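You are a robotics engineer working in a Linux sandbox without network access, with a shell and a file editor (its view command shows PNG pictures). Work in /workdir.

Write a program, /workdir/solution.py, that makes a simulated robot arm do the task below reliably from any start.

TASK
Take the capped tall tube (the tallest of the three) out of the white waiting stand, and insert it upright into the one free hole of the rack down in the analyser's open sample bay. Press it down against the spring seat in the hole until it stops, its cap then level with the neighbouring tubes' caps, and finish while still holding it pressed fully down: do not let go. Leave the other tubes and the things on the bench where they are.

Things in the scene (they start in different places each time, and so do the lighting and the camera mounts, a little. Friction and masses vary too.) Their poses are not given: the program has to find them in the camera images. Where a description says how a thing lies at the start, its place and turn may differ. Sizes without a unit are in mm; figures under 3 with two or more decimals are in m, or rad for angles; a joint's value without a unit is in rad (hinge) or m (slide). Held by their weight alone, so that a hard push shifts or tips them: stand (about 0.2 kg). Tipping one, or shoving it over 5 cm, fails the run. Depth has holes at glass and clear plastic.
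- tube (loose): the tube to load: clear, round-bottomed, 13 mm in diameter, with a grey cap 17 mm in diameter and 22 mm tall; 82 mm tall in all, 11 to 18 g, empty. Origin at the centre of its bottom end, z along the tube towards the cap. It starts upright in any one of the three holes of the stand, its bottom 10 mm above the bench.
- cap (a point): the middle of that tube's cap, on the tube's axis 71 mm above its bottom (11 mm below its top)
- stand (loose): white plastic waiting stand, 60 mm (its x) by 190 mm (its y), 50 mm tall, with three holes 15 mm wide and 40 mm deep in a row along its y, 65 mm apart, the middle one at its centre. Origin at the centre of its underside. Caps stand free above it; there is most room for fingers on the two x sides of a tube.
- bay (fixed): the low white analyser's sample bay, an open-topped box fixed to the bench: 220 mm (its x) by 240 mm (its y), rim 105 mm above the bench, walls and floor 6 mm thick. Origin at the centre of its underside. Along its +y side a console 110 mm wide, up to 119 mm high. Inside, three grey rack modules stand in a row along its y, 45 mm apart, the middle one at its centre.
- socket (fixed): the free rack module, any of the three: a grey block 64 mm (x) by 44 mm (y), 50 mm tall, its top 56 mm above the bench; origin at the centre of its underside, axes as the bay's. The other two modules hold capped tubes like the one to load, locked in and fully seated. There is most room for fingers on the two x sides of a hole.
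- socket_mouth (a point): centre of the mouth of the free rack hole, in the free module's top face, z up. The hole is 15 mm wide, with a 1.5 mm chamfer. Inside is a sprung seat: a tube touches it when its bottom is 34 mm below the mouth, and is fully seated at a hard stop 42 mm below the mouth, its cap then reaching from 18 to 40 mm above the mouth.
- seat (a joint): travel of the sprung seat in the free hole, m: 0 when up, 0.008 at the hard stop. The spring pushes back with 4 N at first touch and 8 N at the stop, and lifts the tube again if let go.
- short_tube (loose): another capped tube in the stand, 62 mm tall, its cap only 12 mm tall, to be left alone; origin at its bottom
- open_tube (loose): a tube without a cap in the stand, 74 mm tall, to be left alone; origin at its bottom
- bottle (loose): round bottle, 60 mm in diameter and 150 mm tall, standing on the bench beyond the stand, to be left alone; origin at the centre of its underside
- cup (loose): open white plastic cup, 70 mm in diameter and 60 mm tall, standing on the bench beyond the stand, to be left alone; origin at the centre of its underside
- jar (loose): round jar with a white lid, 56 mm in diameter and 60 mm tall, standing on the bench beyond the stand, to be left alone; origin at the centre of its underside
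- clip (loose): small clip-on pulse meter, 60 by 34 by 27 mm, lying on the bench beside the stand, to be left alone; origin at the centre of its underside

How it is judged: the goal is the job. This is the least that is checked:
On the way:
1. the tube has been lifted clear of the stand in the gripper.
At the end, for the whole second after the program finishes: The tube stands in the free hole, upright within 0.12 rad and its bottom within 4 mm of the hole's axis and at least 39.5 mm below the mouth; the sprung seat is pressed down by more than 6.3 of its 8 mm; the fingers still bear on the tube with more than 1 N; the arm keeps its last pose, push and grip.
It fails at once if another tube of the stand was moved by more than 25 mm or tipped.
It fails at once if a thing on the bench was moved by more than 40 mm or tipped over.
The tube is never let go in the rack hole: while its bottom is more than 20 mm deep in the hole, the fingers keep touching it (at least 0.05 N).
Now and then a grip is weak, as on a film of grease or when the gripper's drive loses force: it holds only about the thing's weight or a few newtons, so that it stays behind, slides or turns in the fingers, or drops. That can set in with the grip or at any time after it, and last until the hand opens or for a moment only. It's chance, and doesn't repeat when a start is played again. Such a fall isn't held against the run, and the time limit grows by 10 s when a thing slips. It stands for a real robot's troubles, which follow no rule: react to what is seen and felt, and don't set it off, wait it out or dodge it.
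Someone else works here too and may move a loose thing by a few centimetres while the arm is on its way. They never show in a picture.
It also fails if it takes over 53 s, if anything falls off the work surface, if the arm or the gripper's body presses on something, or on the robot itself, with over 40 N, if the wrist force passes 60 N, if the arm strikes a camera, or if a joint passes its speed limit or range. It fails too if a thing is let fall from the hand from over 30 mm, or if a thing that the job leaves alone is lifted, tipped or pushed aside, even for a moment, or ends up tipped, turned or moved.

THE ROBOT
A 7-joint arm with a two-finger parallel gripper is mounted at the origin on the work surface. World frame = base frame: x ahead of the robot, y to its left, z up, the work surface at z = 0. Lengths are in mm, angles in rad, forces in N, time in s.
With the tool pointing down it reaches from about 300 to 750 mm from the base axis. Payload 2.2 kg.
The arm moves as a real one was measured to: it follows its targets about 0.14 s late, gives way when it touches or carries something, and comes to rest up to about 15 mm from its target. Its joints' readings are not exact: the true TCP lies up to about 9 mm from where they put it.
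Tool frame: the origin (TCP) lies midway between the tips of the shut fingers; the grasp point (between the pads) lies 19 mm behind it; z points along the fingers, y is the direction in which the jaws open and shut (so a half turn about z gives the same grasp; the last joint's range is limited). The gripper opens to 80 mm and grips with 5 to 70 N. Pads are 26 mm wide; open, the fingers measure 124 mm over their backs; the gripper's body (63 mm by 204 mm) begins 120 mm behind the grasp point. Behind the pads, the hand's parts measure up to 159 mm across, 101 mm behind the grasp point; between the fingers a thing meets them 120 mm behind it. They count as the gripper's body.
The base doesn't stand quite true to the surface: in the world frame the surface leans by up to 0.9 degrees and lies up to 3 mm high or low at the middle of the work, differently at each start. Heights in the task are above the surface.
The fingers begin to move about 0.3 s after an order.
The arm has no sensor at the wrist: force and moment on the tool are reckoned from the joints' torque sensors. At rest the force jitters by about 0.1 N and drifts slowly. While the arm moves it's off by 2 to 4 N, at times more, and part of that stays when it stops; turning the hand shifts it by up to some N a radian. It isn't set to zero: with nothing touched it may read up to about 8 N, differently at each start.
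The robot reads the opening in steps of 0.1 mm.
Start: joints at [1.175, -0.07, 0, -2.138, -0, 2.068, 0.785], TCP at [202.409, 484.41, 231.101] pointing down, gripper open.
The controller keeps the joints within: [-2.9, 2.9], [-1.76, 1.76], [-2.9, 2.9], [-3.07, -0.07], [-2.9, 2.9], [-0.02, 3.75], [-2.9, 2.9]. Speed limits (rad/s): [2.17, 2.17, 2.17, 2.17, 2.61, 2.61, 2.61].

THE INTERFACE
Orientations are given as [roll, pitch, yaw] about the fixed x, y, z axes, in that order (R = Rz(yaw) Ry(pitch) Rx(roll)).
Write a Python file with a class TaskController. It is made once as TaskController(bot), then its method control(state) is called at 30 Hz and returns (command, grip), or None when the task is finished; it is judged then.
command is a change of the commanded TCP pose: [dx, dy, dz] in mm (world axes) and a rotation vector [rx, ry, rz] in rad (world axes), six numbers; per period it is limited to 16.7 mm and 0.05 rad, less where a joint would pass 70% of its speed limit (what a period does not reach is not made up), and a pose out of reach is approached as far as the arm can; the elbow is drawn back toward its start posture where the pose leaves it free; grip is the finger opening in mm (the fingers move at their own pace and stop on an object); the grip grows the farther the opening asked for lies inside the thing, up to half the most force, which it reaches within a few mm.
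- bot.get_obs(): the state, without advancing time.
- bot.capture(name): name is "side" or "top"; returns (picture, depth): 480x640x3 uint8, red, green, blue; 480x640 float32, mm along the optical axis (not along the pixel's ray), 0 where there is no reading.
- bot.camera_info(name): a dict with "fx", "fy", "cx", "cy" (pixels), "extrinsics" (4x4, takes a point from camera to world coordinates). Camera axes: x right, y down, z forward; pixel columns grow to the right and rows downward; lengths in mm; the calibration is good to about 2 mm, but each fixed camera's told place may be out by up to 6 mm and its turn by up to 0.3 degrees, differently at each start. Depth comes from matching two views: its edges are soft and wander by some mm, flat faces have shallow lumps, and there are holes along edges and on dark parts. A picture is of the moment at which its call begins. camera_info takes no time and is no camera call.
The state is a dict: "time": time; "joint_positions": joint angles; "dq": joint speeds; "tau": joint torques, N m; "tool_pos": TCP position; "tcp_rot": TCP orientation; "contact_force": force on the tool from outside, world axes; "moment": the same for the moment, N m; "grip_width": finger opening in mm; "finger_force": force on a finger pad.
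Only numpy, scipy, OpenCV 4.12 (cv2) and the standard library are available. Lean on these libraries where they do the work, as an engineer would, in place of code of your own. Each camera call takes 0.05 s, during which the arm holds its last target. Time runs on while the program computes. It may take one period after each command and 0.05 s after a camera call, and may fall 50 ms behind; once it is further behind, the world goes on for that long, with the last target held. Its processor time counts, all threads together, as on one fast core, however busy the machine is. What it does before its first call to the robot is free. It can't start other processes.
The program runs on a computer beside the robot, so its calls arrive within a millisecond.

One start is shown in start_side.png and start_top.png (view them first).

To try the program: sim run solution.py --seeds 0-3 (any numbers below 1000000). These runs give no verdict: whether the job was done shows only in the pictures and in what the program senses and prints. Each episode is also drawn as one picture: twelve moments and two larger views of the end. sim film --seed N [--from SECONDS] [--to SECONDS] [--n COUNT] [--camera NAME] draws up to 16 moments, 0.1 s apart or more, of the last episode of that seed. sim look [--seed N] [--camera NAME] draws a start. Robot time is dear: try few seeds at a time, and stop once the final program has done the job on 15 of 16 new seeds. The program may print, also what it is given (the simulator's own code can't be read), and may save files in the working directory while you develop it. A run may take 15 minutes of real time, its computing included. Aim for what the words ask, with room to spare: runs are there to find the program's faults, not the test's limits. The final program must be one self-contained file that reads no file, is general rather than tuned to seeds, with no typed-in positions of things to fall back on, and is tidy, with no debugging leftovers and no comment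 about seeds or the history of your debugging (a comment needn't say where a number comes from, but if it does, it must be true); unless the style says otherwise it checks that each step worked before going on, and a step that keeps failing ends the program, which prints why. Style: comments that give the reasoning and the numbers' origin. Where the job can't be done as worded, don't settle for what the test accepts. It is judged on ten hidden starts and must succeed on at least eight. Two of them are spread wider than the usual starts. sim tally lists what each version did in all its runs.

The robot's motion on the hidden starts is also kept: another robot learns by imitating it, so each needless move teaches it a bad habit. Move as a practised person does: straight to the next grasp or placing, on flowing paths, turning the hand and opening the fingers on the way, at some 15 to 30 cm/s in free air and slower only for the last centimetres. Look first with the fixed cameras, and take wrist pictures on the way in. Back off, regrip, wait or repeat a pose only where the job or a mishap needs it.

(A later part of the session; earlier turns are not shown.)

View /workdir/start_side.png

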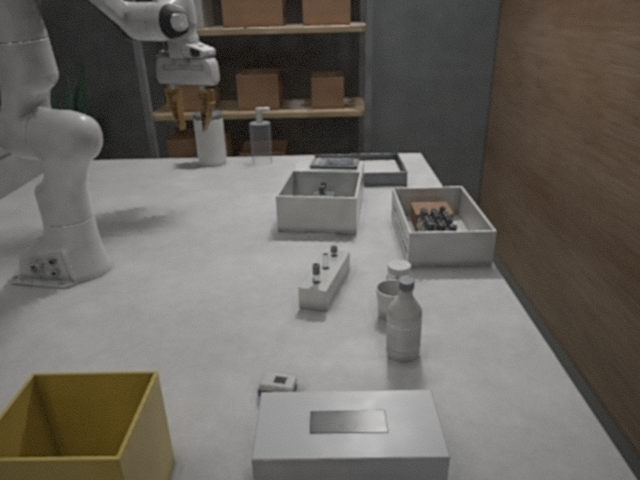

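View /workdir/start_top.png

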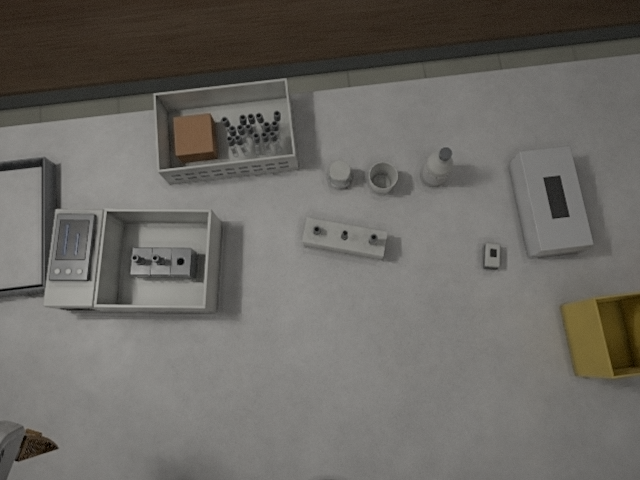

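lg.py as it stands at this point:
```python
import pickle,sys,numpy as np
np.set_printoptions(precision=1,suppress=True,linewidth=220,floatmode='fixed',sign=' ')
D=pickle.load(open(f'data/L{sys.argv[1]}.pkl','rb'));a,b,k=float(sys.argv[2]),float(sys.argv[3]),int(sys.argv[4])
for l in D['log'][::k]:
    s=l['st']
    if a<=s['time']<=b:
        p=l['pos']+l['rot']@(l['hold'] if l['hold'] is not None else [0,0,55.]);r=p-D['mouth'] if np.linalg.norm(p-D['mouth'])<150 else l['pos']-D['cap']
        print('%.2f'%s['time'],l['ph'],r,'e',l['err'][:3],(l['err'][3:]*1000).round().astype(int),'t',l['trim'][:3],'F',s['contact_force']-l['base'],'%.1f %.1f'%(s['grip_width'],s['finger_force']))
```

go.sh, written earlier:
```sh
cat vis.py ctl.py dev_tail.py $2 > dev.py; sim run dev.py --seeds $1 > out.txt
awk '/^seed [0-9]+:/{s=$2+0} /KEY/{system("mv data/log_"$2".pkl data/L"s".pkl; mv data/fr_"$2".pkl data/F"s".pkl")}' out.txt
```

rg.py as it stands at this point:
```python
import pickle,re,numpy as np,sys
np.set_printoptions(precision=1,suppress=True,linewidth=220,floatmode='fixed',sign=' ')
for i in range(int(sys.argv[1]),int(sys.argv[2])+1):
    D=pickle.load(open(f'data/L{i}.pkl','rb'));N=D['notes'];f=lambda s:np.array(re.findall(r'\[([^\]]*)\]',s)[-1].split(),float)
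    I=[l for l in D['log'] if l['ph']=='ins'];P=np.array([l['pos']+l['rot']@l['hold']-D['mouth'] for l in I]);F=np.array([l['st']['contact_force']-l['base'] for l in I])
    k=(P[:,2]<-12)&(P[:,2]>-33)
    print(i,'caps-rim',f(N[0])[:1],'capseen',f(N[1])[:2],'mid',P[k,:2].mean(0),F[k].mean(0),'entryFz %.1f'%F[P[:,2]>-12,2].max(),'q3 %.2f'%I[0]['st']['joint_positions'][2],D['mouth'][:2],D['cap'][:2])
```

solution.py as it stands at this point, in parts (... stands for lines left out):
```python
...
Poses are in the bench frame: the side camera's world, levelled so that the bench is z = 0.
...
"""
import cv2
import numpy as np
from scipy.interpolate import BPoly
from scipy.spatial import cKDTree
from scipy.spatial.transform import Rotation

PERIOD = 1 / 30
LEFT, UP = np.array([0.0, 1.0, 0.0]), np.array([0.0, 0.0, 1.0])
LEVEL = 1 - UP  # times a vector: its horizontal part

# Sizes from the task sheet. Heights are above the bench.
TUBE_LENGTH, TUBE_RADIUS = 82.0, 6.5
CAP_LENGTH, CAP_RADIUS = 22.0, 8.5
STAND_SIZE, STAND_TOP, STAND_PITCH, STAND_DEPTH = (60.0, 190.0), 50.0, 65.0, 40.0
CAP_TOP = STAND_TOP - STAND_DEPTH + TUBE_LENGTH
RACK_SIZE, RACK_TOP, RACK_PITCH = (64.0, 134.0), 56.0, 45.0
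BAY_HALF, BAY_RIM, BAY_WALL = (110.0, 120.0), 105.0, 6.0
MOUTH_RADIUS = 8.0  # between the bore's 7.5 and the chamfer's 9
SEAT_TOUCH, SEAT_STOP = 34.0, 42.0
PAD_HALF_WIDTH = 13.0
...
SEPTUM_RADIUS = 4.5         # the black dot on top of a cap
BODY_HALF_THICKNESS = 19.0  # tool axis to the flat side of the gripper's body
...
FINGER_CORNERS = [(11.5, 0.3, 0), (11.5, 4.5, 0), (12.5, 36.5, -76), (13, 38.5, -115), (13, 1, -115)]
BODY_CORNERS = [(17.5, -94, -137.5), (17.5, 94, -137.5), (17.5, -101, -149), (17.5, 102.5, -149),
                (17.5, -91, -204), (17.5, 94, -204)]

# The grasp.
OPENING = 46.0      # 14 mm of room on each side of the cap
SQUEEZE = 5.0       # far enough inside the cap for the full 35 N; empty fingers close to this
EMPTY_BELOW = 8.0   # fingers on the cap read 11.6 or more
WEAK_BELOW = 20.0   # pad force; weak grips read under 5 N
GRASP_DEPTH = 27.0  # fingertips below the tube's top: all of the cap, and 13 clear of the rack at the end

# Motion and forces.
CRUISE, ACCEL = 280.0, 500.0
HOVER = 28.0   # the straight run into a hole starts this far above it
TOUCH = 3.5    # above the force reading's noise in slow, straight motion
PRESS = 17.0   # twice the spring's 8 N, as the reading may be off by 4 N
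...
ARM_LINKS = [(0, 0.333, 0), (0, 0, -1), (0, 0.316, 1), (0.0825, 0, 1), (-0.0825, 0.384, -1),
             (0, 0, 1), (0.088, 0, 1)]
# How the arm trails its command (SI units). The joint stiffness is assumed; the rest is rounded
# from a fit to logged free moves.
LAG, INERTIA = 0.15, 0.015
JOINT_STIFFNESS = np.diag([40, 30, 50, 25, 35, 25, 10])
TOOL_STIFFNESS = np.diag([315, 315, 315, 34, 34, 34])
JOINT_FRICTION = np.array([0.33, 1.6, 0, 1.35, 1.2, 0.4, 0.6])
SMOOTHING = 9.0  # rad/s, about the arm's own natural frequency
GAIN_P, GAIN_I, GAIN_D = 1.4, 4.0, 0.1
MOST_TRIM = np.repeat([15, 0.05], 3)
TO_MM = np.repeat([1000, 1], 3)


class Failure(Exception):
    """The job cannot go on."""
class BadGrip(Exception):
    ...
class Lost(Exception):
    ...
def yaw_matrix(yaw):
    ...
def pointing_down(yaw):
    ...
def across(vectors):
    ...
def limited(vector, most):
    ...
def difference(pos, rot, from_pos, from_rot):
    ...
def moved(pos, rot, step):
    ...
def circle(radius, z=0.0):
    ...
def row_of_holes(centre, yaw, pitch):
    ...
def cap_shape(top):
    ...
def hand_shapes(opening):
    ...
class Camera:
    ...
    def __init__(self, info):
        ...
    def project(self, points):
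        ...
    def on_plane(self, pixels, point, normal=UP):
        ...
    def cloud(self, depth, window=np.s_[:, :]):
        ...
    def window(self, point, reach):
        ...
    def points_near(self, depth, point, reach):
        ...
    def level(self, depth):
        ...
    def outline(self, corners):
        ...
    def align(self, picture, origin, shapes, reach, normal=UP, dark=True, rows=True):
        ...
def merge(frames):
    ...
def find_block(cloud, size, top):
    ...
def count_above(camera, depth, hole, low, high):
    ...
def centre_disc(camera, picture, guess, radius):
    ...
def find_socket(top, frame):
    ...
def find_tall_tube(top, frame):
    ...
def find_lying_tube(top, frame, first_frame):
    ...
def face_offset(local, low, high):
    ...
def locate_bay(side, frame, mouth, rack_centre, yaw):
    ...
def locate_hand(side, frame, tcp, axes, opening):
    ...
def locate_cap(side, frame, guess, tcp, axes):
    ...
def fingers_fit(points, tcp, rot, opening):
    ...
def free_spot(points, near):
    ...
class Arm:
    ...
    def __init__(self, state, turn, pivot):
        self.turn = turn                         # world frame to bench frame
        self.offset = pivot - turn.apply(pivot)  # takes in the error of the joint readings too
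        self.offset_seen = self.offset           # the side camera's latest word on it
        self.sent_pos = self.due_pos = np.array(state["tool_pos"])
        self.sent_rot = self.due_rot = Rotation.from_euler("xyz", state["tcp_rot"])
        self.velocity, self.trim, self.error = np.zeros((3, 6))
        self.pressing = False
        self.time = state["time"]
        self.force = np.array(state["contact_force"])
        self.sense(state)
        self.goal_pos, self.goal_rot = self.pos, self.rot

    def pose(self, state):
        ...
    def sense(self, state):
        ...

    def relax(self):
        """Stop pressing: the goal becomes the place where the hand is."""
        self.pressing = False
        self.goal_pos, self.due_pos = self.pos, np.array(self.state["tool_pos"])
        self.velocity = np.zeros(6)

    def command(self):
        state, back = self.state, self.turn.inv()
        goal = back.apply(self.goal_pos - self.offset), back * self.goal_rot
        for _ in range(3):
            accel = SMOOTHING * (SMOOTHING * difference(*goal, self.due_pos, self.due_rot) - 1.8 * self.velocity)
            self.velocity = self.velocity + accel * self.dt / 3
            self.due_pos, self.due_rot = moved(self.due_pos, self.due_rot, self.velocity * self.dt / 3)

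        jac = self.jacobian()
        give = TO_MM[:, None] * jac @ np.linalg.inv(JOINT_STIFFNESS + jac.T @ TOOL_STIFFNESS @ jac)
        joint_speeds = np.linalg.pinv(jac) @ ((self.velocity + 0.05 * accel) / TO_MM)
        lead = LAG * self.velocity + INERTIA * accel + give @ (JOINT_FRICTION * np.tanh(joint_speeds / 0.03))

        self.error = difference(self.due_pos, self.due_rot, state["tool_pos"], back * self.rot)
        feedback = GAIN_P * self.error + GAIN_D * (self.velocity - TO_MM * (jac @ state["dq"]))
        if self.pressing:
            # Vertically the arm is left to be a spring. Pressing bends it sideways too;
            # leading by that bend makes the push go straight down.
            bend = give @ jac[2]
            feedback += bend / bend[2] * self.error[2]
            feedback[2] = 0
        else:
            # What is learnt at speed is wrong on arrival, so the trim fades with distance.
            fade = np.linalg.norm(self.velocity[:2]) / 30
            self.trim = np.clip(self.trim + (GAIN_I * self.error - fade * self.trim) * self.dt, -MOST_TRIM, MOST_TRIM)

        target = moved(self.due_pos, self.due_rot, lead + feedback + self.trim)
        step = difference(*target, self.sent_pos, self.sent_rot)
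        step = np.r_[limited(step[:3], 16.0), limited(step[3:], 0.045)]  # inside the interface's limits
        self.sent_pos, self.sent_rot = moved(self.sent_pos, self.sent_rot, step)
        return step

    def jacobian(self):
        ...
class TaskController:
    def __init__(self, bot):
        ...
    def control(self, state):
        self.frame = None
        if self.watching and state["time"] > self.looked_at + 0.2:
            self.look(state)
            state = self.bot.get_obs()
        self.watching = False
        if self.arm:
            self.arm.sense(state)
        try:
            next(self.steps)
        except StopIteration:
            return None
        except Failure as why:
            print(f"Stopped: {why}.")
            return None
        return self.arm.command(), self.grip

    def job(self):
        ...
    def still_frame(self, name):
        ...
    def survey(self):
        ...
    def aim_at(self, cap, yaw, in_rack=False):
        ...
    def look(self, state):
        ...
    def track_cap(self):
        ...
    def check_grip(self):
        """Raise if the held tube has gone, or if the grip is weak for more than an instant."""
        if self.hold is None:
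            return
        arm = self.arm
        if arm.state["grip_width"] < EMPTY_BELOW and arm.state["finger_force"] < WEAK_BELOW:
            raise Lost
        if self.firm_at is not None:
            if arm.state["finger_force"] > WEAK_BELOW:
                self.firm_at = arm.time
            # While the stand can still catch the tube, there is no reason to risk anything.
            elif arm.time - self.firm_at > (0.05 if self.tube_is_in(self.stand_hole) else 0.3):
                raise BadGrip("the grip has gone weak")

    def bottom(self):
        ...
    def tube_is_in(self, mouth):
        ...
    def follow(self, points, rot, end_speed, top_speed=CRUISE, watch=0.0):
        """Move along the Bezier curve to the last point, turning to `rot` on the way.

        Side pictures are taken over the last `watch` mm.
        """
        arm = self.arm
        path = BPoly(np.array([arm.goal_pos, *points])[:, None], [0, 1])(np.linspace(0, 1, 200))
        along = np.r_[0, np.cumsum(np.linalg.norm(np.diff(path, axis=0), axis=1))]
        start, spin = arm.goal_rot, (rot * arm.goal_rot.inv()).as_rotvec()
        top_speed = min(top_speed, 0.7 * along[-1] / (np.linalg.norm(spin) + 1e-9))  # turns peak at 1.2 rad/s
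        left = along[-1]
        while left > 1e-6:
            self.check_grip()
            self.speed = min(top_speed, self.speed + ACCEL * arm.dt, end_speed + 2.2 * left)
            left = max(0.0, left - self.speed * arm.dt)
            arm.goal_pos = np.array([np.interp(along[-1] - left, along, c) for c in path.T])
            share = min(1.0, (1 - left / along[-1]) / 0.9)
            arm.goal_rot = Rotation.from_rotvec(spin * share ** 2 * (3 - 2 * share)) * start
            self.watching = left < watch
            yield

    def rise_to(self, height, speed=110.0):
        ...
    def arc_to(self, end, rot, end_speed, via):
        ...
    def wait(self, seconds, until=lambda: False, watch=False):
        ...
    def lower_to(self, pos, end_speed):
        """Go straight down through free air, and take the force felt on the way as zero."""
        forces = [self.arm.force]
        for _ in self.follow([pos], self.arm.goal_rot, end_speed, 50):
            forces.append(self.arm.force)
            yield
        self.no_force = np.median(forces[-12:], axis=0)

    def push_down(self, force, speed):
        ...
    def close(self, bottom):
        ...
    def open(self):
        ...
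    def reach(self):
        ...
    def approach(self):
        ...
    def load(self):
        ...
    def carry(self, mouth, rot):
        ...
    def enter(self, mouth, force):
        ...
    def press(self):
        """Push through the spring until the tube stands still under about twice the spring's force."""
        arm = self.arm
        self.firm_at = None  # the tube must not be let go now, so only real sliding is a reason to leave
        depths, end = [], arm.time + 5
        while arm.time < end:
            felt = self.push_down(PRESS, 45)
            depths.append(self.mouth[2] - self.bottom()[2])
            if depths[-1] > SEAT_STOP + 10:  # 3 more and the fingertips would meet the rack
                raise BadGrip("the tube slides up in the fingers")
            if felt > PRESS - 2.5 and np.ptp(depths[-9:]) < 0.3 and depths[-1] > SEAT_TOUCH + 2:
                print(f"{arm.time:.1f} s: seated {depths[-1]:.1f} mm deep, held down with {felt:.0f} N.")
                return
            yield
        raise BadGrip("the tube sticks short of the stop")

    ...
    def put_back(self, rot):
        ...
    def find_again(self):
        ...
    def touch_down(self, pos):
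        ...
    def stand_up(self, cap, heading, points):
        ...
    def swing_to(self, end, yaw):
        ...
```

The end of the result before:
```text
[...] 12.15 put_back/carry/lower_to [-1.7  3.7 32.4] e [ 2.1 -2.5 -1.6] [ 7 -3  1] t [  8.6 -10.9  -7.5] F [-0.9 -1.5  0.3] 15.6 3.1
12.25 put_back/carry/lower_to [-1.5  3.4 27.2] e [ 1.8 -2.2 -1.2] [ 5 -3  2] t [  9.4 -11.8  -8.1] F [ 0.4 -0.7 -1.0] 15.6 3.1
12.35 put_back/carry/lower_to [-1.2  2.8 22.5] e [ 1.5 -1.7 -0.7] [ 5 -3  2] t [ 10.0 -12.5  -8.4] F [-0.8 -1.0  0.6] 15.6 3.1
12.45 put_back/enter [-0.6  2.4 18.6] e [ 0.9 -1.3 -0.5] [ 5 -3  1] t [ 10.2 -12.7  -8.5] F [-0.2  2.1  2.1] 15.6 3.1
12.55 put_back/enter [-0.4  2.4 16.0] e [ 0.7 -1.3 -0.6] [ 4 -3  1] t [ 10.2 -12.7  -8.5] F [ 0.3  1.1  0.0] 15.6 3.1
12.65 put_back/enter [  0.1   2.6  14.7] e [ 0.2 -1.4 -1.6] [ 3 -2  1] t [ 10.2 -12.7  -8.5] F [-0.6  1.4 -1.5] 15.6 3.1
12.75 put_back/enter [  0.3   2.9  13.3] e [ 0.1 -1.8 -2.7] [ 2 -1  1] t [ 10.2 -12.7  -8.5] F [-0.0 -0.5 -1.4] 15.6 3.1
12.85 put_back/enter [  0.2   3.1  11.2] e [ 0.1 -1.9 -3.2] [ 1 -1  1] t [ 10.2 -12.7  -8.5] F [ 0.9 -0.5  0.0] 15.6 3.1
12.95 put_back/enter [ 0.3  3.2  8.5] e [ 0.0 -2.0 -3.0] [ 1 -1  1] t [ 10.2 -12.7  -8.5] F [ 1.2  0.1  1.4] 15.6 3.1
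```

```bash
cd /workdir; python3 lg.py 19 9 12 2 | cut -c1-160| sed 's/ e .* F/ F/'; python3 - <<'E'
import pickle,numpy as np,solution as S
np.set_printoptions(precision=1,suppress=True,linewidth=220)
for i in(19,23,20):
    L=pickle.load(open(f'data/L{i}.pkl','rb'))['log'];o=None
    for l in L:
        if l['sight'] is not None and (o is None or (l['sight'][0]!=o).any()):o=l['sight'][0];print(i,'%.1f'%l['st']['time'],o,l['sight'][1],l['off'])
L=pickle.load(open(f'data/L18.pkl','rb'))['log']
class A:pass
for l in L[:95]:
    a=A();a.state=l['st'];J=S.Arm.jacobian(a);print('%.2f'%l['st']['time'],l['cmd']*[1,1,1,1e3,1e3,1e3],np.linalg.pinv(J)@(l['cmd']/S.TO_MM)*30)
E
```

```text
9.03 load/carry/lower_to [-0.4  0.4 11.4] F [-2.0 -2.2  2.1] 12.8 21.5
9.10 load/carry/lower_to [-0.2  0.3  8.5] F [-0.1 -2.3  2.1] 12.8 21.5
9.17 load/enter [-0.2  0.2  6.0] F [-0.4 -0.8 -0.6] 12.8 21.5
9.23 load/enter [ 0.1  0.2  3.9] F [-0.3 -1.3 -0.9] 12.8 21.5
9.30 load/enter [ 0.2  0.2  1.9] F [-1.4 -1.4  0.5] 12.8 21.5
9.37 load/enter [ 0.2  0.1 -0.1] F [-0.1 -1.1 -1.1] 12.8 21.5
9.43 load/enter [ 0.3 -0.0 -2.0] F [ 1.0  0.2 -0.4] 12.8 21.5
9.50 load/enter [ 0.3 -0.1 -3.9] F [-0.3  0.1 -0.4] 12.8 21.5
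9.57 load/enter [ 0.4 -0.2 -5.7] F [ 0.1  0.9  1.3] 12.8 21.5
9.63 load/enter [ 0.4 -0.3 -7.6] F [ 0.3 -0.1  1.6] 12.8 21.5
9.70 load/enter [ 0.5 -0.3 -9.4] F [ 0.6  0.6  0.7] 12.8 21.5
9.77 load/enter [  0.6  -0.4 -11.3] F [-0.3  0.7 -0.4] 12.8 21.5
9.83 load/press [  0.7  -0.4 -13.1] F [ 1.2 -0.2  1.4] 12.8 21.5
9.90 load/press [  0.8  -0.5 -15.0] F [ 1.8 -1.2  0.9] 12.8 21.5
9.97 load/press [  0.7  -0.6 -17.4] F [ 1.8 -1.0  0.9] 12.8 21.5
10.03 load/press [  0.6  -0.6 -20.2] F [ 2.0  0.4 -0.1] 12.8 21.5
10.10 load/press [  0.8  -0.6 -23.2] F [ 0.9  0.2 -0.0] 12.8 21.5
10.17 load/press [  0.8  -0.7 -26.3] F [ 0.2  0.0 -0.6] 12.8 21.5
10.23 load/press [  0.8  -0.7 -29.4] F [-1.3 -2.5  0.3] 12.8 21.5
10.30 load/press [  0.9  -0.7 -32.6] F [-1.6 -1.7 -0.5] 12.8 21.5
10.37 load/press [  0.9  -0.8 -35.6] F [-1.1 -0.4  0.1] 12.8 21.5
10.43 load/press [  1.0  -0.8 -38.6] F [-0.6  1.0  2.7] 12.8 21.5
10.50 load/press [  1.0  -0.9 -40.7] F [ 0.3  0.8  4.3] 11.7 35.0
10.57 load/press [  1.1  -0.8 -41.5] F [-0.6  1.0  4.0] 11.7 35.0
10.63 load/press [  1.1  -0.8 -42.0] F [-0.6  0.5  4.8] 11.7 35.0
10.70 load/press [  1.1  -0.9 -42.7] F [-0.1  1.2  4.9] 11.7 35.0
10.77 load/press [  1.1  -0.9 -43.9] F [-2.0  0.9  4.3] 11.7 35.0
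10.83 load/press [  1.1  -0.9 -45.6] F [-1.6  0.9  5.6] 11.7 35.0
10.90 load/press [  1.1  -0.9 -47.4] F [-1.2  0.0  7.0] 11.7 35.0
10.97 load/press [  1.5  -0.7 -48.9] F [-1.8 -0.5 14.5] 11.7 35.0
11.03 load/press [  1.9  -0.6 -48.9] F [-1.7 -1.1 11.7] 11.7 35.0
11.10 load/press [  1.9  -0.6 -48.9] F [-1.9 -1.3 12.0] 11.7 35.0
11.17 load/press [  1.8  -0.7 -49.0] F [-2.1 -1.2 13.3] 11.7 35.0
11.23 load/press [  1.8  -0.8 -49.0] F [-2.0 -1.2 14.3] 11.7 35.0
11.30 load/press [  1.7  -0.8 -49.1] F [-1.9 -1.1 14.7] 11.7 35.0
19 3.3 [ 552.5 -152.   202. ] [-1.9  6.   6.5] [-0.9  3.   6.5]
19 3.5 [ 579.5 -198.3  190.6] [-2.3  6.9  8. ] [-1.9  6.   6.5]
19 3.8 [ 607.2 -253.9  168.6] [-0.3  7.2  9.3] [-1.9  6.9  8. ]
19 4.0 [ 625.3 -285.3  140.9] [1.1 7.2 8.7] [-0.3  7.2  8.7]
19 4.2 [ 633.6 -299.   118.3] [1.  7.4 8.3] [0.3 7.2 8.5]
19 4.4 [ 636.9 -300.9  103.4] [1.2 7.3 7.5] [1.  7.2 8.3]
19 4.6 [ 636.4 -300.8   88.3] [2.4 7.  7.8] [1.1 7.2 8.3]
19 4.8 [ 636.  -301.4   74.3] [1.7 7.2 7.1] [1.2 7.2 7.8]
19 7.8 [625.4  65.  207.4] [-3.6  6.5  4. ] [-1.2  6.9  5.9]
19 8.0 [623.7 120.  194.4] [-5.   6.4  4.4] [-3.6  6.5  4.4]
19 8.2 [622.4 169.7 175.2] [-5.6  6.4  5.2] [-5.   6.4  4.4]
19 8.5 [622.9 190.5 157.6] [-5.   6.3  5.8] [-5.   6.4  4.8]
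23 2.8 [363.5 -89.7 206.9] [-6.6  3.3 -0. ] [-3.3  1.7  0.6]
23 3.0 [ 377.5 -143.   194.5] [-5.8  3.  -0.4] [-5.8  3.  -0. ]
23 3.2 [ 392.9 -200.   172.7] [-4.7  3.2  3.3] [-5.8  3.2 -0. ]
23 3.5 [ 404.1 -232.1  147.6] [-4.6  3.7 -0.9] [-4.7  3.2 -0.4]
23 3.7 [ 407.5 -249.9  122.9] [-4.7  3.8 -0.4] [-4.7  3.4 -0.4]
23 3.9 [ 407.7 -254.6  105.6] [-4.5  3.7 -0.9] [-4.7  3.7 -0.4]
23 4.1 [ 407.9 -255.2   90.1] [-4.5  3.6 -0.8] [-4.6  3.7 -0.8]
23 4.3 [ 408.  -256.1   75.1] [-4.8  3.6 -0.9] [-4.6  3.7 -0.9]
23 7.3 [455.7 106.4 209.4] [-6.7  3.3  1.7] [-5.6  3.5  0.4]
23 7.5 [462.9 163.3 199.2] [-6.1  3.   2.3] [-6.1  3.3  1.7]
23 7.7 [469.4 213.  178.7] [-7.   3.3 -0.9] [-6.7  3.3  1.7]
23 8.0 [473.9 236.1 160.1] [-10.4   3.5  -0.7] [-6.8  3.3  0.5]
20 2.9 [523.1 -36.7 209.1] [-2.8  5.1  6.3] [-1.4  2.5  7. ]
20 3.1 [551.6 -81.4 196.5] [-1.9  6.1  6.2] [-1.9  5.1  6.3]
20 3.3 [ 582.9 -136.7  173.8] [-1.   6.1  5.9] [-1.9  6.1  6.2]
20 3.5 [ 603.6 -167.1  144.8] [-0.5  6.2  6.9] [-1.   6.1  6.2]
20 3.7 [ 612.2 -182.1  120.4] [-0.7  6.3  7.1] [-0.8  6.2  6.5]
20 3.9 [ 614.9 -184.6  103.9] [-0.8  6.4  7. ] [-0.7  6.3  6.9]
20 4.2 [ 614.4 -184.5   88.7] [-0.8  6.3  7. ] [-0.8  6.3  7. ]
20 4.4 [ 615.  -184.1   74.4] [-0.8  6.1  7.2] [-0.8  6.3  7. ]
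20 6.7 [625.7 -25.3 211.6] [-2.7  6.5  5.4] [-1.7  6.4  6.2]
20 6.9 [628.7  29.7 203. ] [-3.8  6.5  5.2] [-2.7  6.5  5.4]
20 7.1 [632.4  77.  178.7] [-4.1  6.   6.3] [-3.8  6.5  5.4]
20 7.3 [634.9  93.3 159. ] [-4.   6.1  6.6] [-3.9  6.3  5.8]
0.25 [-0.3 -2.5  0.3  2.4 -0.8  1.6] [-0.  -0.3 -0.  -0.3  0.   0.1 -0.1]
0.33 [  1.8 -14.8   1.7  10.5  -1.1   7.4] [-0.2 -1.4 -0.3 -1.6  0.1  0.5 -0.7]
0.37 [ 1.2 -3.7  0.   0.2 -0.2  1.7] [-0.1 -0.3 -0.1 -0.3 -0.   0.  -0.2]
0.40 [ 1.  -2.1  1.5  4.7 -1.5  1.6] [-0.  -0.3 -0.1 -0.3  0.   0.1 -0.2]
0.43 [ 0.7 -1.5  1.5  3.6 -2.6 -0.4] [-0.  -0.2 -0.  -0.2 -0.   0.1 -0. ]
0.47 [ 0.4 -3.1  1.   0.1 -1.6  0.1] [-0.  -0.3 -0.  -0.2 -0.1 -0.  -0. ]
0.50 [ 1.  -4.7  0.2 -2.3 -1.2  1.2] [-0.1 -0.3 -0.1 -0.3 -0.1 -0.  -0.1]
0.53 [ 1.5 -5.1 -0.6 -1.2 -1.5  1.7] [-0.1 -0.3 -0.1 -0.4 -0.1  0.1 -0.2]
0.57 [ 2.1 -5.3 -0.6  0.6 -2.8  1.5] [-0.1 -0.4 -0.1 -0.5 -0.1  0.2 -0.2]
0.60 [ 2.5 -5.9 -0.6  0.2 -3.   1.1] [-0.1 -0.4 -0.1 -0.5 -0.1  0.2 -0.2]
0.63 [ 2.6 -7.4 -0.7 -2.7 -2.   1.3] [-0.1 -0.4 -0.1 -0.5 -0.1  0.1 -0.2]
0.67 [ 2.6 -7.7 -0.5 -2.  -1.4  1.6] [-0.1 -0.5 -0.2 -0.6 -0.1  0.  -0.3]
0.70 [ 1.4 -7.   0.   1.4  1.4  2.3] [-0.1 -0.5 -0.2 -0.6  0.   0.1 -0.3]
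0.73 [ 1.8 -7.4 -0.1  2.2  0.9  2.3] [-0.1 -0.6 -0.2 -0.6  0.   0.1 -0.4]
0.77 [ 2.7 -8.3  0.3  0.6 -2.2  3.9] [-0.1 -0.6 -0.2 -0.7 -0.1  0.1 -0.4]
0.80 [ 2.3 -8.6  0.  -0.7 -1.8  3.8] [-0.1 -0.6 -0.2 -0.6 -0.1  0.  -0.4]
0.83 [ 1.7 -8.2  0.   0.5  1.   2.3] [-0.1 -0.6 -0.2 -0.6 -0.   0.  -0.4]
0.87 [ 2.  -7.8 -0.1  1.6  1.3  2.9] [-0.1 -0.6 -0.2 -0.6 -0.   0.1 -0.4]
0.90 [ 2.4 -7.8 -0.1  0.2 -1.3  6.3] [-0.1 -0.5 -0.2 -0.6 -0.1  0.1 -0.4]
0.93 [ 2.6 -8.4 -0.2 -1.7 -1.5  5.5] [-0.2 -0.5 -0.2 -0.6 -0.2 -0.  -0.4]
0.97 [ 2.2 -8.8 -0.5 -2.3  1.1  3.6] [-0.2 -0.5 -0.2 -0.5 -0.1 -0.1 -0.4]
1.00 [ 2.2 -8.7 -0.2 -1.7  2.   4. ] [-0.2 -0.5 -0.2 -0.5 -0.1 -0.1 -0.5]
1.03 [ 2.5 -9.1 -0.1 -2.4  1.2  5.8] [-0.2 -0.5 -0.3 -0.5 -0.1 -0.1 -0.5]
1.07 [ 3.  -9.1  0.1 -2.3 -0.1  6.4] [-0.2 -0.5 -0.3 -0.5 -0.2 -0.1 -0.5]
1.10 [ 2.3 -9.1  0.  -1.9  1.2  5.5] [-0.2 -0.5 -0.3 -0.5 -0.2 -0.1 -0.5]
1.13 [ 2.5 -8.4 -0.   0.6  0.6  4.8] [-0.2 -0.5 -0.3 -0.5 -0.1 -0.  -0.5]
1.17 [ 3.3 -8.4 -0.1  1.9 -1.3  5.6] [-0.2 -0.6 -0.3 -0.5 -0.2  0.  -0.5]
1.20 [ 3.1 -8.4 -0.1  0.7 -1.9  7.6] [-0.2 -0.5 -0.3 -0.5 -0.2  0.  -0.5]
1.23 [ 2.3 -8.8 -0.3 -1.1  0.1  7.6] [-0.2 -0.5 -0.3 -0.5 -0.2 -0.1 -0.6]
1.27 [ 2.3 -9.  -0.3 -1.   0.9  5.8] [-0.2 -0.5 -0.3 -0.5 -0.2 -0.1 -0.5]
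1.30 [ 2.6 -8.5 -0.2  0.3 -0.2  6.7] [-0.2 -0.5 -0.3 -0.4 -0.2 -0.1 -0.6]
1.33 [ 3.3 -8.3 -0.   1.1 -1.8  7.7] [-0.2 -0.5 -0.3 -0.4 -0.3 -0.  -0.6]
1.37 [ 3.1 -8.7 -0.2  0.1 -1.3  7.9] [-0.2 -0.5 -0.3 -0.4 -0.3 -0.1 -0.6]
1.40 [ 2.6 -8.8 -0.1 -0.2  0.4  6.8] [-0.2 -0.5 -0.3 -0.4 -0.3 -0.1 -0.6]
1.43 [ 2.5 -8.8 -0.3 -0.9  0.7  6.8] [-0.2 -0.5 -0.3 -0.3 -0.3 -0.1 -0.6]
1.47 [ 2.9 -8.6 -0.2 -0.2 -0.9  8.5] [-0.2 -0.5 -0.3 -0.3 -0.3 -0.1 -0.6]
1.50 [ 3.  -8.4 -0.2 -0.  -1.5  8.9] [-0.2 -0.4 -0.3 -0.3 -0.3 -0.1 -0.6]
1.53 [ 3.1 -8.7 -0.3  0.  -1.   7.6] [-0.3 -0.4 -0.4 -0.3 -0.3 -0.1 -0.6]
1.57 [ 2.5 -8.7 -0.4 -0.4  0.8  7.2] [-0.3 -0.4 -0.4 -0.3 -0.3 -0.1 -0.6]
1.60 [ 2.7 -9.  -0.2 -1.1  0.5  7.9] [-0.3 -0.4 -0.4 -0.3 -0.3 -0.2 -0.6]
1.63 [ 2.9 -8.5 -0.1 -0.3 -1.4  9.7] [-0.3 -0.4 -0.4 -0.2 -0.3 -0.1 -0.7]
1.67 [ 3.1 -8.5 -0.1  0.4 -1.1  8.3] [-0.3 -0.4 -0.4 -0.2 -0.3 -0.1 -0.7]
1.70 [ 2.8 -8.8 -0.4 -0.8 -0.1  7.7] [-0.3 -0.4 -0.4 -0.2 -0.3 -0.1 -0.7]
1.73 [ 2.6 -8.8 -0.3 -1.   0.3  8.9] [-0.3 -0.3 -0.4 -0.2 -0.4 -0.1 -0.7]
1.77 [ 2.9 -8.8 -0.4 -0.7 -0.3  8.8] [-0.3 -0.3 -0.4 -0.2 -0.4 -0.1 -0.7]
1.80 [ 2.8 -8.7 -0.4 -0.4 -0.1  8.6] [-0.3 -0.3 -0.4 -0.2 -0.4 -0.1 -0.7]
1.83 [ 3.  -8.7 -0.3 -0.3 -0.4  8.3] [-0.3 -0.3 -0.4 -0.1 -0.4 -0.1 -0.7]
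1.87 [ 2.8 -8.6 -0.2 -0.8 -0.4  9.5] [-0.3 -0.3 -0.4 -0.1 -0.4 -0.1 -0.7]
1.90 [ 2.8 -8.8 -0.3 -0.8  0.4  8.5] [-0.3 -0.2 -0.4 -0.1 -0.4 -0.1 -0.7]
1.93 [ 2.9 -8.8 -0.3 -1.  -0.3  8.5] [-0.3 -0.2 -0.4 -0.1 -0.4 -0.1 -0.7]
1.97 [ 2.9 -8.7 -0.3 -0.4  0.1  8.9] [-0.3 -0.2 -0.5 -0.  -0.4 -0.1 -0.7]
2.00 [ 3.  -8.7 -0.2 -0.7  0.1  8.9] [-0.3 -0.2 -0.5 -0.  -0.4 -0.1 -0.7]
2.03 [ 3.2 -8.8  0.1 -1.3  0.3  8.8] [-0.3 -0.1 -0.5  0.  -0.4 -0.1 -0.7]
2.07 [ 3.8 -8.8  0.8 -1.5  1.1  8.5] [-0.3 -0.  -0.5  0.2 -0.3 -0.2 -0.8]
2.10 [ 4.5 -8.8  1.5 -1.8  1.6  7.9] [-0.2  0.1 -0.5  0.3 -0.3 -0.2 -0.8]
2.13 [ 4.5 -9.4  1.7 -2.5  1.9  8.1] [-0.2  0.1 -0.5  0.3 -0.3 -0.3 -0.8]
2.17 [ 4.8 -9.2  1.  -1.3 -1.1  8.2] [-0.3  0.1 -0.5  0.2 -0.4 -0.1 -0.8]
2.20 [ 3.4 -9.2 -0.7 -1.2  0.3  7.8] [-0.3  0.  -0.5  0.1 -0.4 -0.  -0.8]
2.23 [ 3.4 -8.9 -2.1 -2.7  2.5  8. ] [-0.2  0.2 -0.6  0.1 -0.4  0.1 -0.8]
2.27 [ 4.8 -9.  -4.1 -6.9  6.9  8. ] [-0.1  0.6 -0.6  0.3 -0.4  0.2 -0.8]
2.30 [ 6.2 -8.7 -4.7 -8.2  8.2  7.5] [-0.1  0.9 -0.7  0.4 -0.3  0.3 -0.8]
2.33 [ 5.3 -9.  -2.8 -4.4  2.7  8.1] [-0.1  0.5 -0.6  0.3 -0.4  0.2 -0.8]
2.37 [ 4.2 -9.4 -0.7 -0.7 -2.5  8.4] [-0.2  0.1 -0.6  0.2 -0.4  0.1 -0.8]
2.40 [  2.  -10.    0.   -1.2  -0.1   8.2] [-0.3 -0.  -0.5  0.1 -0.4 -0.1 -0.8]
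2.43 [ 1.2 -9.9  0.3 -0.4  1.5  7.9] [-0.3 -0.1 -0.5  0.2 -0.3 -0.2 -0.8]
2.47 [ 2.  -9.4  0.4  2.1 -1.2  6.8] [-0.2 -0.  -0.5  0.2 -0.3 -0.1 -0.8]
2.50 [ 3.2 -8.7  0.3  3.3 -4.4  7.7] [-0.2  0.  -0.6  0.2 -0.3  0.1 -0.8]
2.53 [ 2.8 -9.  -0.3  1.3 -2.7  8.1] [-0.2  0.1 -0.6  0.2 -0.3  0.1 -0.8]
2.57 [ 2.3 -9.4 -0.9 -1.4  1.   7.9] [-0.2  0.2 -0.5  0.2 -0.3  0.  -0.8]
2.60 [ 1.7 -9.1 -1.4 -1.2  3.2  6.7] [-0.1  0.2 -0.5  0.2 -0.2  0.  -0.7]
2.63 [ 2.7 -8.8 -1.3 -0.4  1.3  6.9] [-0.1  0.3 -0.6  0.3 -0.2  0.1 -0.8]
2.67 [ 3.4 -8.7 -1.2  0.  -0.6  7.1] [-0.1  0.3 -0.6  0.3 -0.2  0.2 -0.8]
2.70 [ 3.3 -9.  -1.3 -1.3  0.7  7.2] [-0.   0.4 -0.6  0.3 -0.2  0.1 -0.8]
2.73 [ 2.6 -8.4 -1.3  1.1  2.9  5.6] [-0.   0.4 -0.6  0.4 -0.1  0.1 -0.7]
2.77 [ 2.6 -8.2 -1.3  1.7  2.9  5. ] [ 0.   0.4 -0.6  0.4 -0.   0.1 -0.7]
2.80 [ 3.1 -7.9 -1.3  3.5  1.1  4.8] [ 0.1  0.4 -0.6  0.4  0.   0.2 -0.8]
2.83 [ 3.6 -7.6 -1.1  4.3 -0.7  5.1] [ 0.1  0.4 -0.7  0.4  0.1  0.2 -0.8]
2.87 [ 3.  -7.5 -1.4  5.5  0.8  4.3] [ 0.1  0.4 -0.7  0.4  0.1  0.2 -0.8]
2.90 [ 2.9 -9.7 -1.3 -1.3  0.8  5.8] [ 0.   0.5 -0.6  0.4 -0.1  0.2 -0.8]
2.93 [  3.3 -10.1  -1.2   0.7   0.2   3.3] [ 0.1  0.5 -0.7  0.5  0.   0.2 -0.8]
2.97 [ 3.1 -8.6 -1.6  6.8  1.2  0.8] [ 0.1  0.6 -0.8  0.5  0.2  0.2 -0.8]
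3.00 [ 2.7 -9.5 -2.  -1.9  0.   4.7] [ 0.1  0.5 -0.6  0.4  0.   0.2 -0.8]
3.03 [  2.6 -10.6  -1.9  -9.6  -1.1   7.1] [-0.   0.5 -0.5  0.3 -0.2  0.3 -0.7]
3.07 [ 2.3 -8.8 -2.1 -2.8 -0.1  3.7] [ 0.1  0.5 -0.6  0.3  0.   0.3 -0.7]
3.10 [ 1.8 -6.8 -2.6  5.8  2.6  1.3] [ 0.2  0.6 -0.7  0.4  0.3  0.2 -0.8]
3.18 [  5.2 -14.8  -3.2   1.8  -5.   15.8] [ 0.3  1.  -1.2  0.7  0.5  0.5 -1.7]
3.22 [  5.8 -14.5  -3.2   7.4  -7.    4.5] [ 0.3  1.1 -1.3  0.8  0.8  0.5 -1.6]
3.25 [  4.1 -15.1  -3.3  -7.2   3.6  -5.7] [ 0.2  1.2 -0.9  0.8  0.5  0.3 -0.9]
3.28 [  2.4 -15.5  -3.2 -19.6   9.1  -2.2] [ 0.1  1.2 -0.6  0.7  0.1  0.2 -0.7]
3.32 [  2.5 -15.2  -4.2 -11.3   6.5   4.3] [ 0.2  1.2 -0.8  0.7  0.4  0.3 -1.2]
3.40 [  6.1 -11.9  -8.8  21.   -1.2   4.8] [ 0.6  2.1 -1.5  1.   2.4  0.4 -2.6]
3.43 [  8.6  -9.3  -9.8  16.6 -10.    3.8] [ 0.5  2.1 -1.3  0.7  2.5  0.8 -2.4]
3.47 [  2.4 -11.5  -5.5 -11.9   0.6   5.4] [ 0.   1.2 -0.5  0.4  0.7  0.6 -1.1]
3.50 [ -0.7 -11.5  -5.2 -16.4   7.6  -1.4] [-0.1  1.  -0.4  0.3  0.3  0.4 -0.6]
3.53 [-1.7 -4.6 -5.3  8.6  5.5 -9.2] [-0.1  0.8 -0.3  0.2  1.   0.  -0.8]
```

```bash
cd /workdir; cat > ed.py <<'E'
def edit(*pairs):
    s=open('solution.py').read()
    for a,b in pairs:
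        assert s.count(a)==1,(s.count(a),a)
        s=s.replace(a,b)
    open('solution.py','w').write(s)
E
python3 - <<'E'
from ed import edit
edit(("WEAK_BELOW = 20.0   # pad force; weak grips read under 5 N","WEAK_BELOW = 30.0   # pad force; a sound grip reads a steady 35 N"),
("GRASP_DEPTH = 27.0  # fingertips below the tube's top: all of the cap, and 13","GRASP_DEPTH = 26.0  # fingertips below the tube's top: all of the cap, and 14"),
("1.4, 4.0, 0.1","1.1, 4.0, 0.06"),
("self.velocity, self.trim, self.error = np.zeros((3, 6))","self.velocity, self.friction, self.trim, self.error = np.zeros((4, 6))"),
("    def command(self):\n",'    def command(self, held_for):\n        """The next step of the commanded pose, which will be held `held_for` s longer than usual."""\n'),
("""((self.velocity + 0.05 * accel) / TO_MM)
        lead = LAG * self.velocity + INERTIA * accel + give @ (JOINT_FRICTION * np.tanh(joint_speeds / 0.03))
""","""((self.velocity + 0.1 * accel) / TO_MM)
        sliding = np.tanh(joint_speeds / (0.03 + 0.1 * np.linalg.norm(joint_speeds)))
        self.friction = self.friction + 0.4 * (give @ (JOINT_FRICTION * sliding) - self.friction)
        lead = (LAG + held_for / 2) * self.velocity + INERTIA * accel + self.friction
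"""),
("""        step = np.r_[limited(step[:3], 16.0), limited(step[3:], 0.045)]  # inside the interface's limits
""","""        # Stay inside the interface's limits (16.7 mm, 0.05 rad, 1.5 rad/s a joint): what it cuts off is lost.
        fastest = np.abs(inverse @ (step / TO_MM)).max() / PERIOD
        step /= max(1, np.linalg.norm(step[:3]) / 16, np.linalg.norm(step[3:]) / 0.048, fastest / 1.25)
"""),
("        joint_speeds = np.linalg.pinv(jac) @","        inverse = np.linalg.pinv(jac)\n        joint_speeds = inverse @"),
("""        if self.watching and state["time"] > self.looked_at + 0.2:
""","        if self.watching:\n"),
("        return self.arm.command(), self.grip","        self.watching = self.watching and self.arm.time > self.looked_at + 0.17\n        return self.arm.command(CAMERA_TIME * self.watching), self.grip"),
("PERIOD = 1 / 30","PERIOD, CAMERA_TIME = 1 / 30, 0.05"),
("watch=130","watch=80"),("watch=170","watch=100"),
("self.follow([pos], self.arm.goal_rot, end_speed, 50):\n            forces.append(self.arm.force)\n","self.follow([pos], self.arm.goal_rot, end_speed, 50):\n            forces.append(self.arm.force)\n            self.watching = self.arm.goal_pos[2] > pos[2] + 10\n"),
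("0.7 * along[-1] / (np.linalg.norm(spin) + 1e-9))  # turns peak at 1.2","0.6 * along[-1] / (np.linalg.norm(spin) + 1e-9))  # turns peak at 1"),
("if depths[-1] > SEAT_STOP + 10:  # 3 more and the fingertips would meet the rack","if arm.pos[2] < RACK_TOP + 2:  # any lower and the fingertips would take the load"),
("""arm.state["grip_width"] < EMPTY_BELOW and arm.state["finger_force"] < WEAK_BELOW""","""arm.state["grip_width"] < EMPTY_BELOW and arm.state["finger_force"] < 10"""),
)
E
cat > inj_off.py <<'E'
_U=TaskController
class TaskController(_U):
    # wrong belief about the hole; stand "moved" at a random late moment
    def survey(s):
        super().survey();a,b=s.rng.uniform(0,6.28,2);d=s.rng.uniform(4,10)*np.array([np.cos(a),np.sin(a),0]);s.mouth=s.mouth+d
        m=35*np.array([np.cos(b),np.sin(b),0]);s.cap=s.cap+m;s.at=s.rng.uniform(15,90);print('INJ',d,m,'%.0f'%s.at)
    def track_cap(s):
        if np.linalg.norm(s.arm.pos-s.cap)<s.at+15:s.at=1e9
        return s.at>1e8 and super().track_cap()
E
bash go.sh 24-31 inj_off.py; python3 sm.py v
```

```text
# 24 ran (12.46 s, 0.07 s of it while the program computed) {wrist_N: 17.79, joint_speed: 0.42}
   INJ [ 5.4 -0.5  0. ] [14.8 31.7  0. ] 68
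   11.0 s: seated 44.7 mm deep, held down with 16 N.
   CAPMOVE (3.7, array([-14.7, -32.7]))
   close [  0.7   0.1 -26.7] lift [ 1.2  1.2] enter 0.9s F4.8 [-2.8  0.5] end [ -3.5   0.7 -44.7] [-2.7  0.3 14.8] w13.5
# 25 ran (12.52 s) {wrist_N: 15.85, joint_speed: 0.34}
   INJ [-4.3 -4.3  0. ] [-7.2 34.3  0. ] 27
   11.1 s: seated 42.7 mm deep, held down with 15 N.
   CAPMOVE (3.8, array([  7.4, -35.2]))
   close [  0.2  -2.1 -26.8] lift [ 1.1  0.8] enter 0.8s F2.6 [ 2.9  1.9] end [  4.0   2.7 -42.7] [-0.9  2.1 14.8] w13.5
# 26 ran (14.57 s, 0.08 s of it while the program computed) {wrist_N: 16.44, joint_speed: 0.39}
   INJ [7.2 3.5 0. ] [ 27.8 -21.3   0. ] 36
   13.1 s: seated 44.5 mm deep, held down with 16 N.
   CAPMOVE (3.8, array([-28.1,  21.4]))
   close [  0.7  -0.4 -26.3] lift [ 1.1  0.9] enter 2.8s F7.9 [-5.8 -1.8] end [ -4.8  -3.4 -44.5] [-3.0 -3.4 17.0] w13.5
# 27 ran (13.2 s, 0.1 s of it while the program computed) {wrist_N: 18.55, joint_speed: 0.52}
   INJ [5.4 3.1 0. ] [-20.9 -28.    0. ] 37
   11.8 s: seated 44.1 mm deep, held down with 17 N.
   CAPMOVE (4.3, array([ 21.4,  26.1]))
   close [  0.9  -1.4 -26.5] lift [ 1.6  1.5] enter 0.7s F0.9 [-1.1 -1.1] end [ -1.3  -2.2 -44.1] [-4.2 -0.9 17.1] w13.5
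# 28 ran (14.52 s, 0.1 s of it while the program computed) {wrist_N: 14.49, joint_speed: 0.42}
   INJ [-6.7 -5.1  0. ] [-31.6  15.1   0. ] 19
   13.0 s: seated 45.9 mm deep, held down with 15 N.
   CAPMOVE (3.8, array([ 31.6, -16.0]))
   close [  0.5   0.3 -26.4] lift [ 1.1  1.3] enter 2.5s F7.2 [ 4.6  4.3] end [  6.2   5.9 -45.9] [-0.9 -1.9 14.8] w13.5
# 29 ran (14.38 s) {wrist_N: 15.65, joint_speed: 0.4}
   INJ [ 6.5 -6.5  0. ] [ -7.3 -34.2   0. ] 44
   13.0 s: seated 44.1 mm deep, held down with 15 N.
   CAPMOVE (3.5, array([  7.1,  34.5]))
   close [  0.0  -1.0 -25.6] lift [ 0.6  1.7] enter 2.8s F8.7 [-5.2  4.0] end [ -4.5   7.2 -44.1] [-1.8  0.0 15.7] w13.5
# 30 ran (18.55 s) {wrist_N: 13.87, joint_speed: 0.34}
   INJ [-3.   8.2  0. ] [16.  31.1  0. ] 23
   6.0 s: the grip has gone weak; taking a new grip in the stand.
   7.6 s: the grip has gone weak; taking a new grip in the stand.
   17.1 s: seated 44.2 mm deep, held down with 15 N.
   SLIP weak@5.93(load/rise_to z67)
   CAPMOVE (3.8, array([-16.1, -33.0]))
   close [ -1.0   0.2 -26.4] lift [ 2.7  0.6] enter 3.6s F7.5 [ 4.6 -9.8] end [  6.3  -8.8 -44.2] [-0.3  0.9 14.8] w11.6
# 31 ran (12.57 s) {wrist_N: 17.5, joint_speed: 0.46}
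   INJ [ 4.9 -3.3  0. ] [-30.3  17.6   0. ] 25
   11.2 s: seated 43.7 mm deep, held down with 16 N.
   CAPMOVE (3.9, array([ 30.4, -18.6]))
   close [  0.9  -0.3 -27.0] lift [ 1.1  1.2] enter 0.7s F3.5 [-1.5  1.3] end [ -1.7   2.7 -43.7] [-4.2  0.6 16.8] w13.5
```

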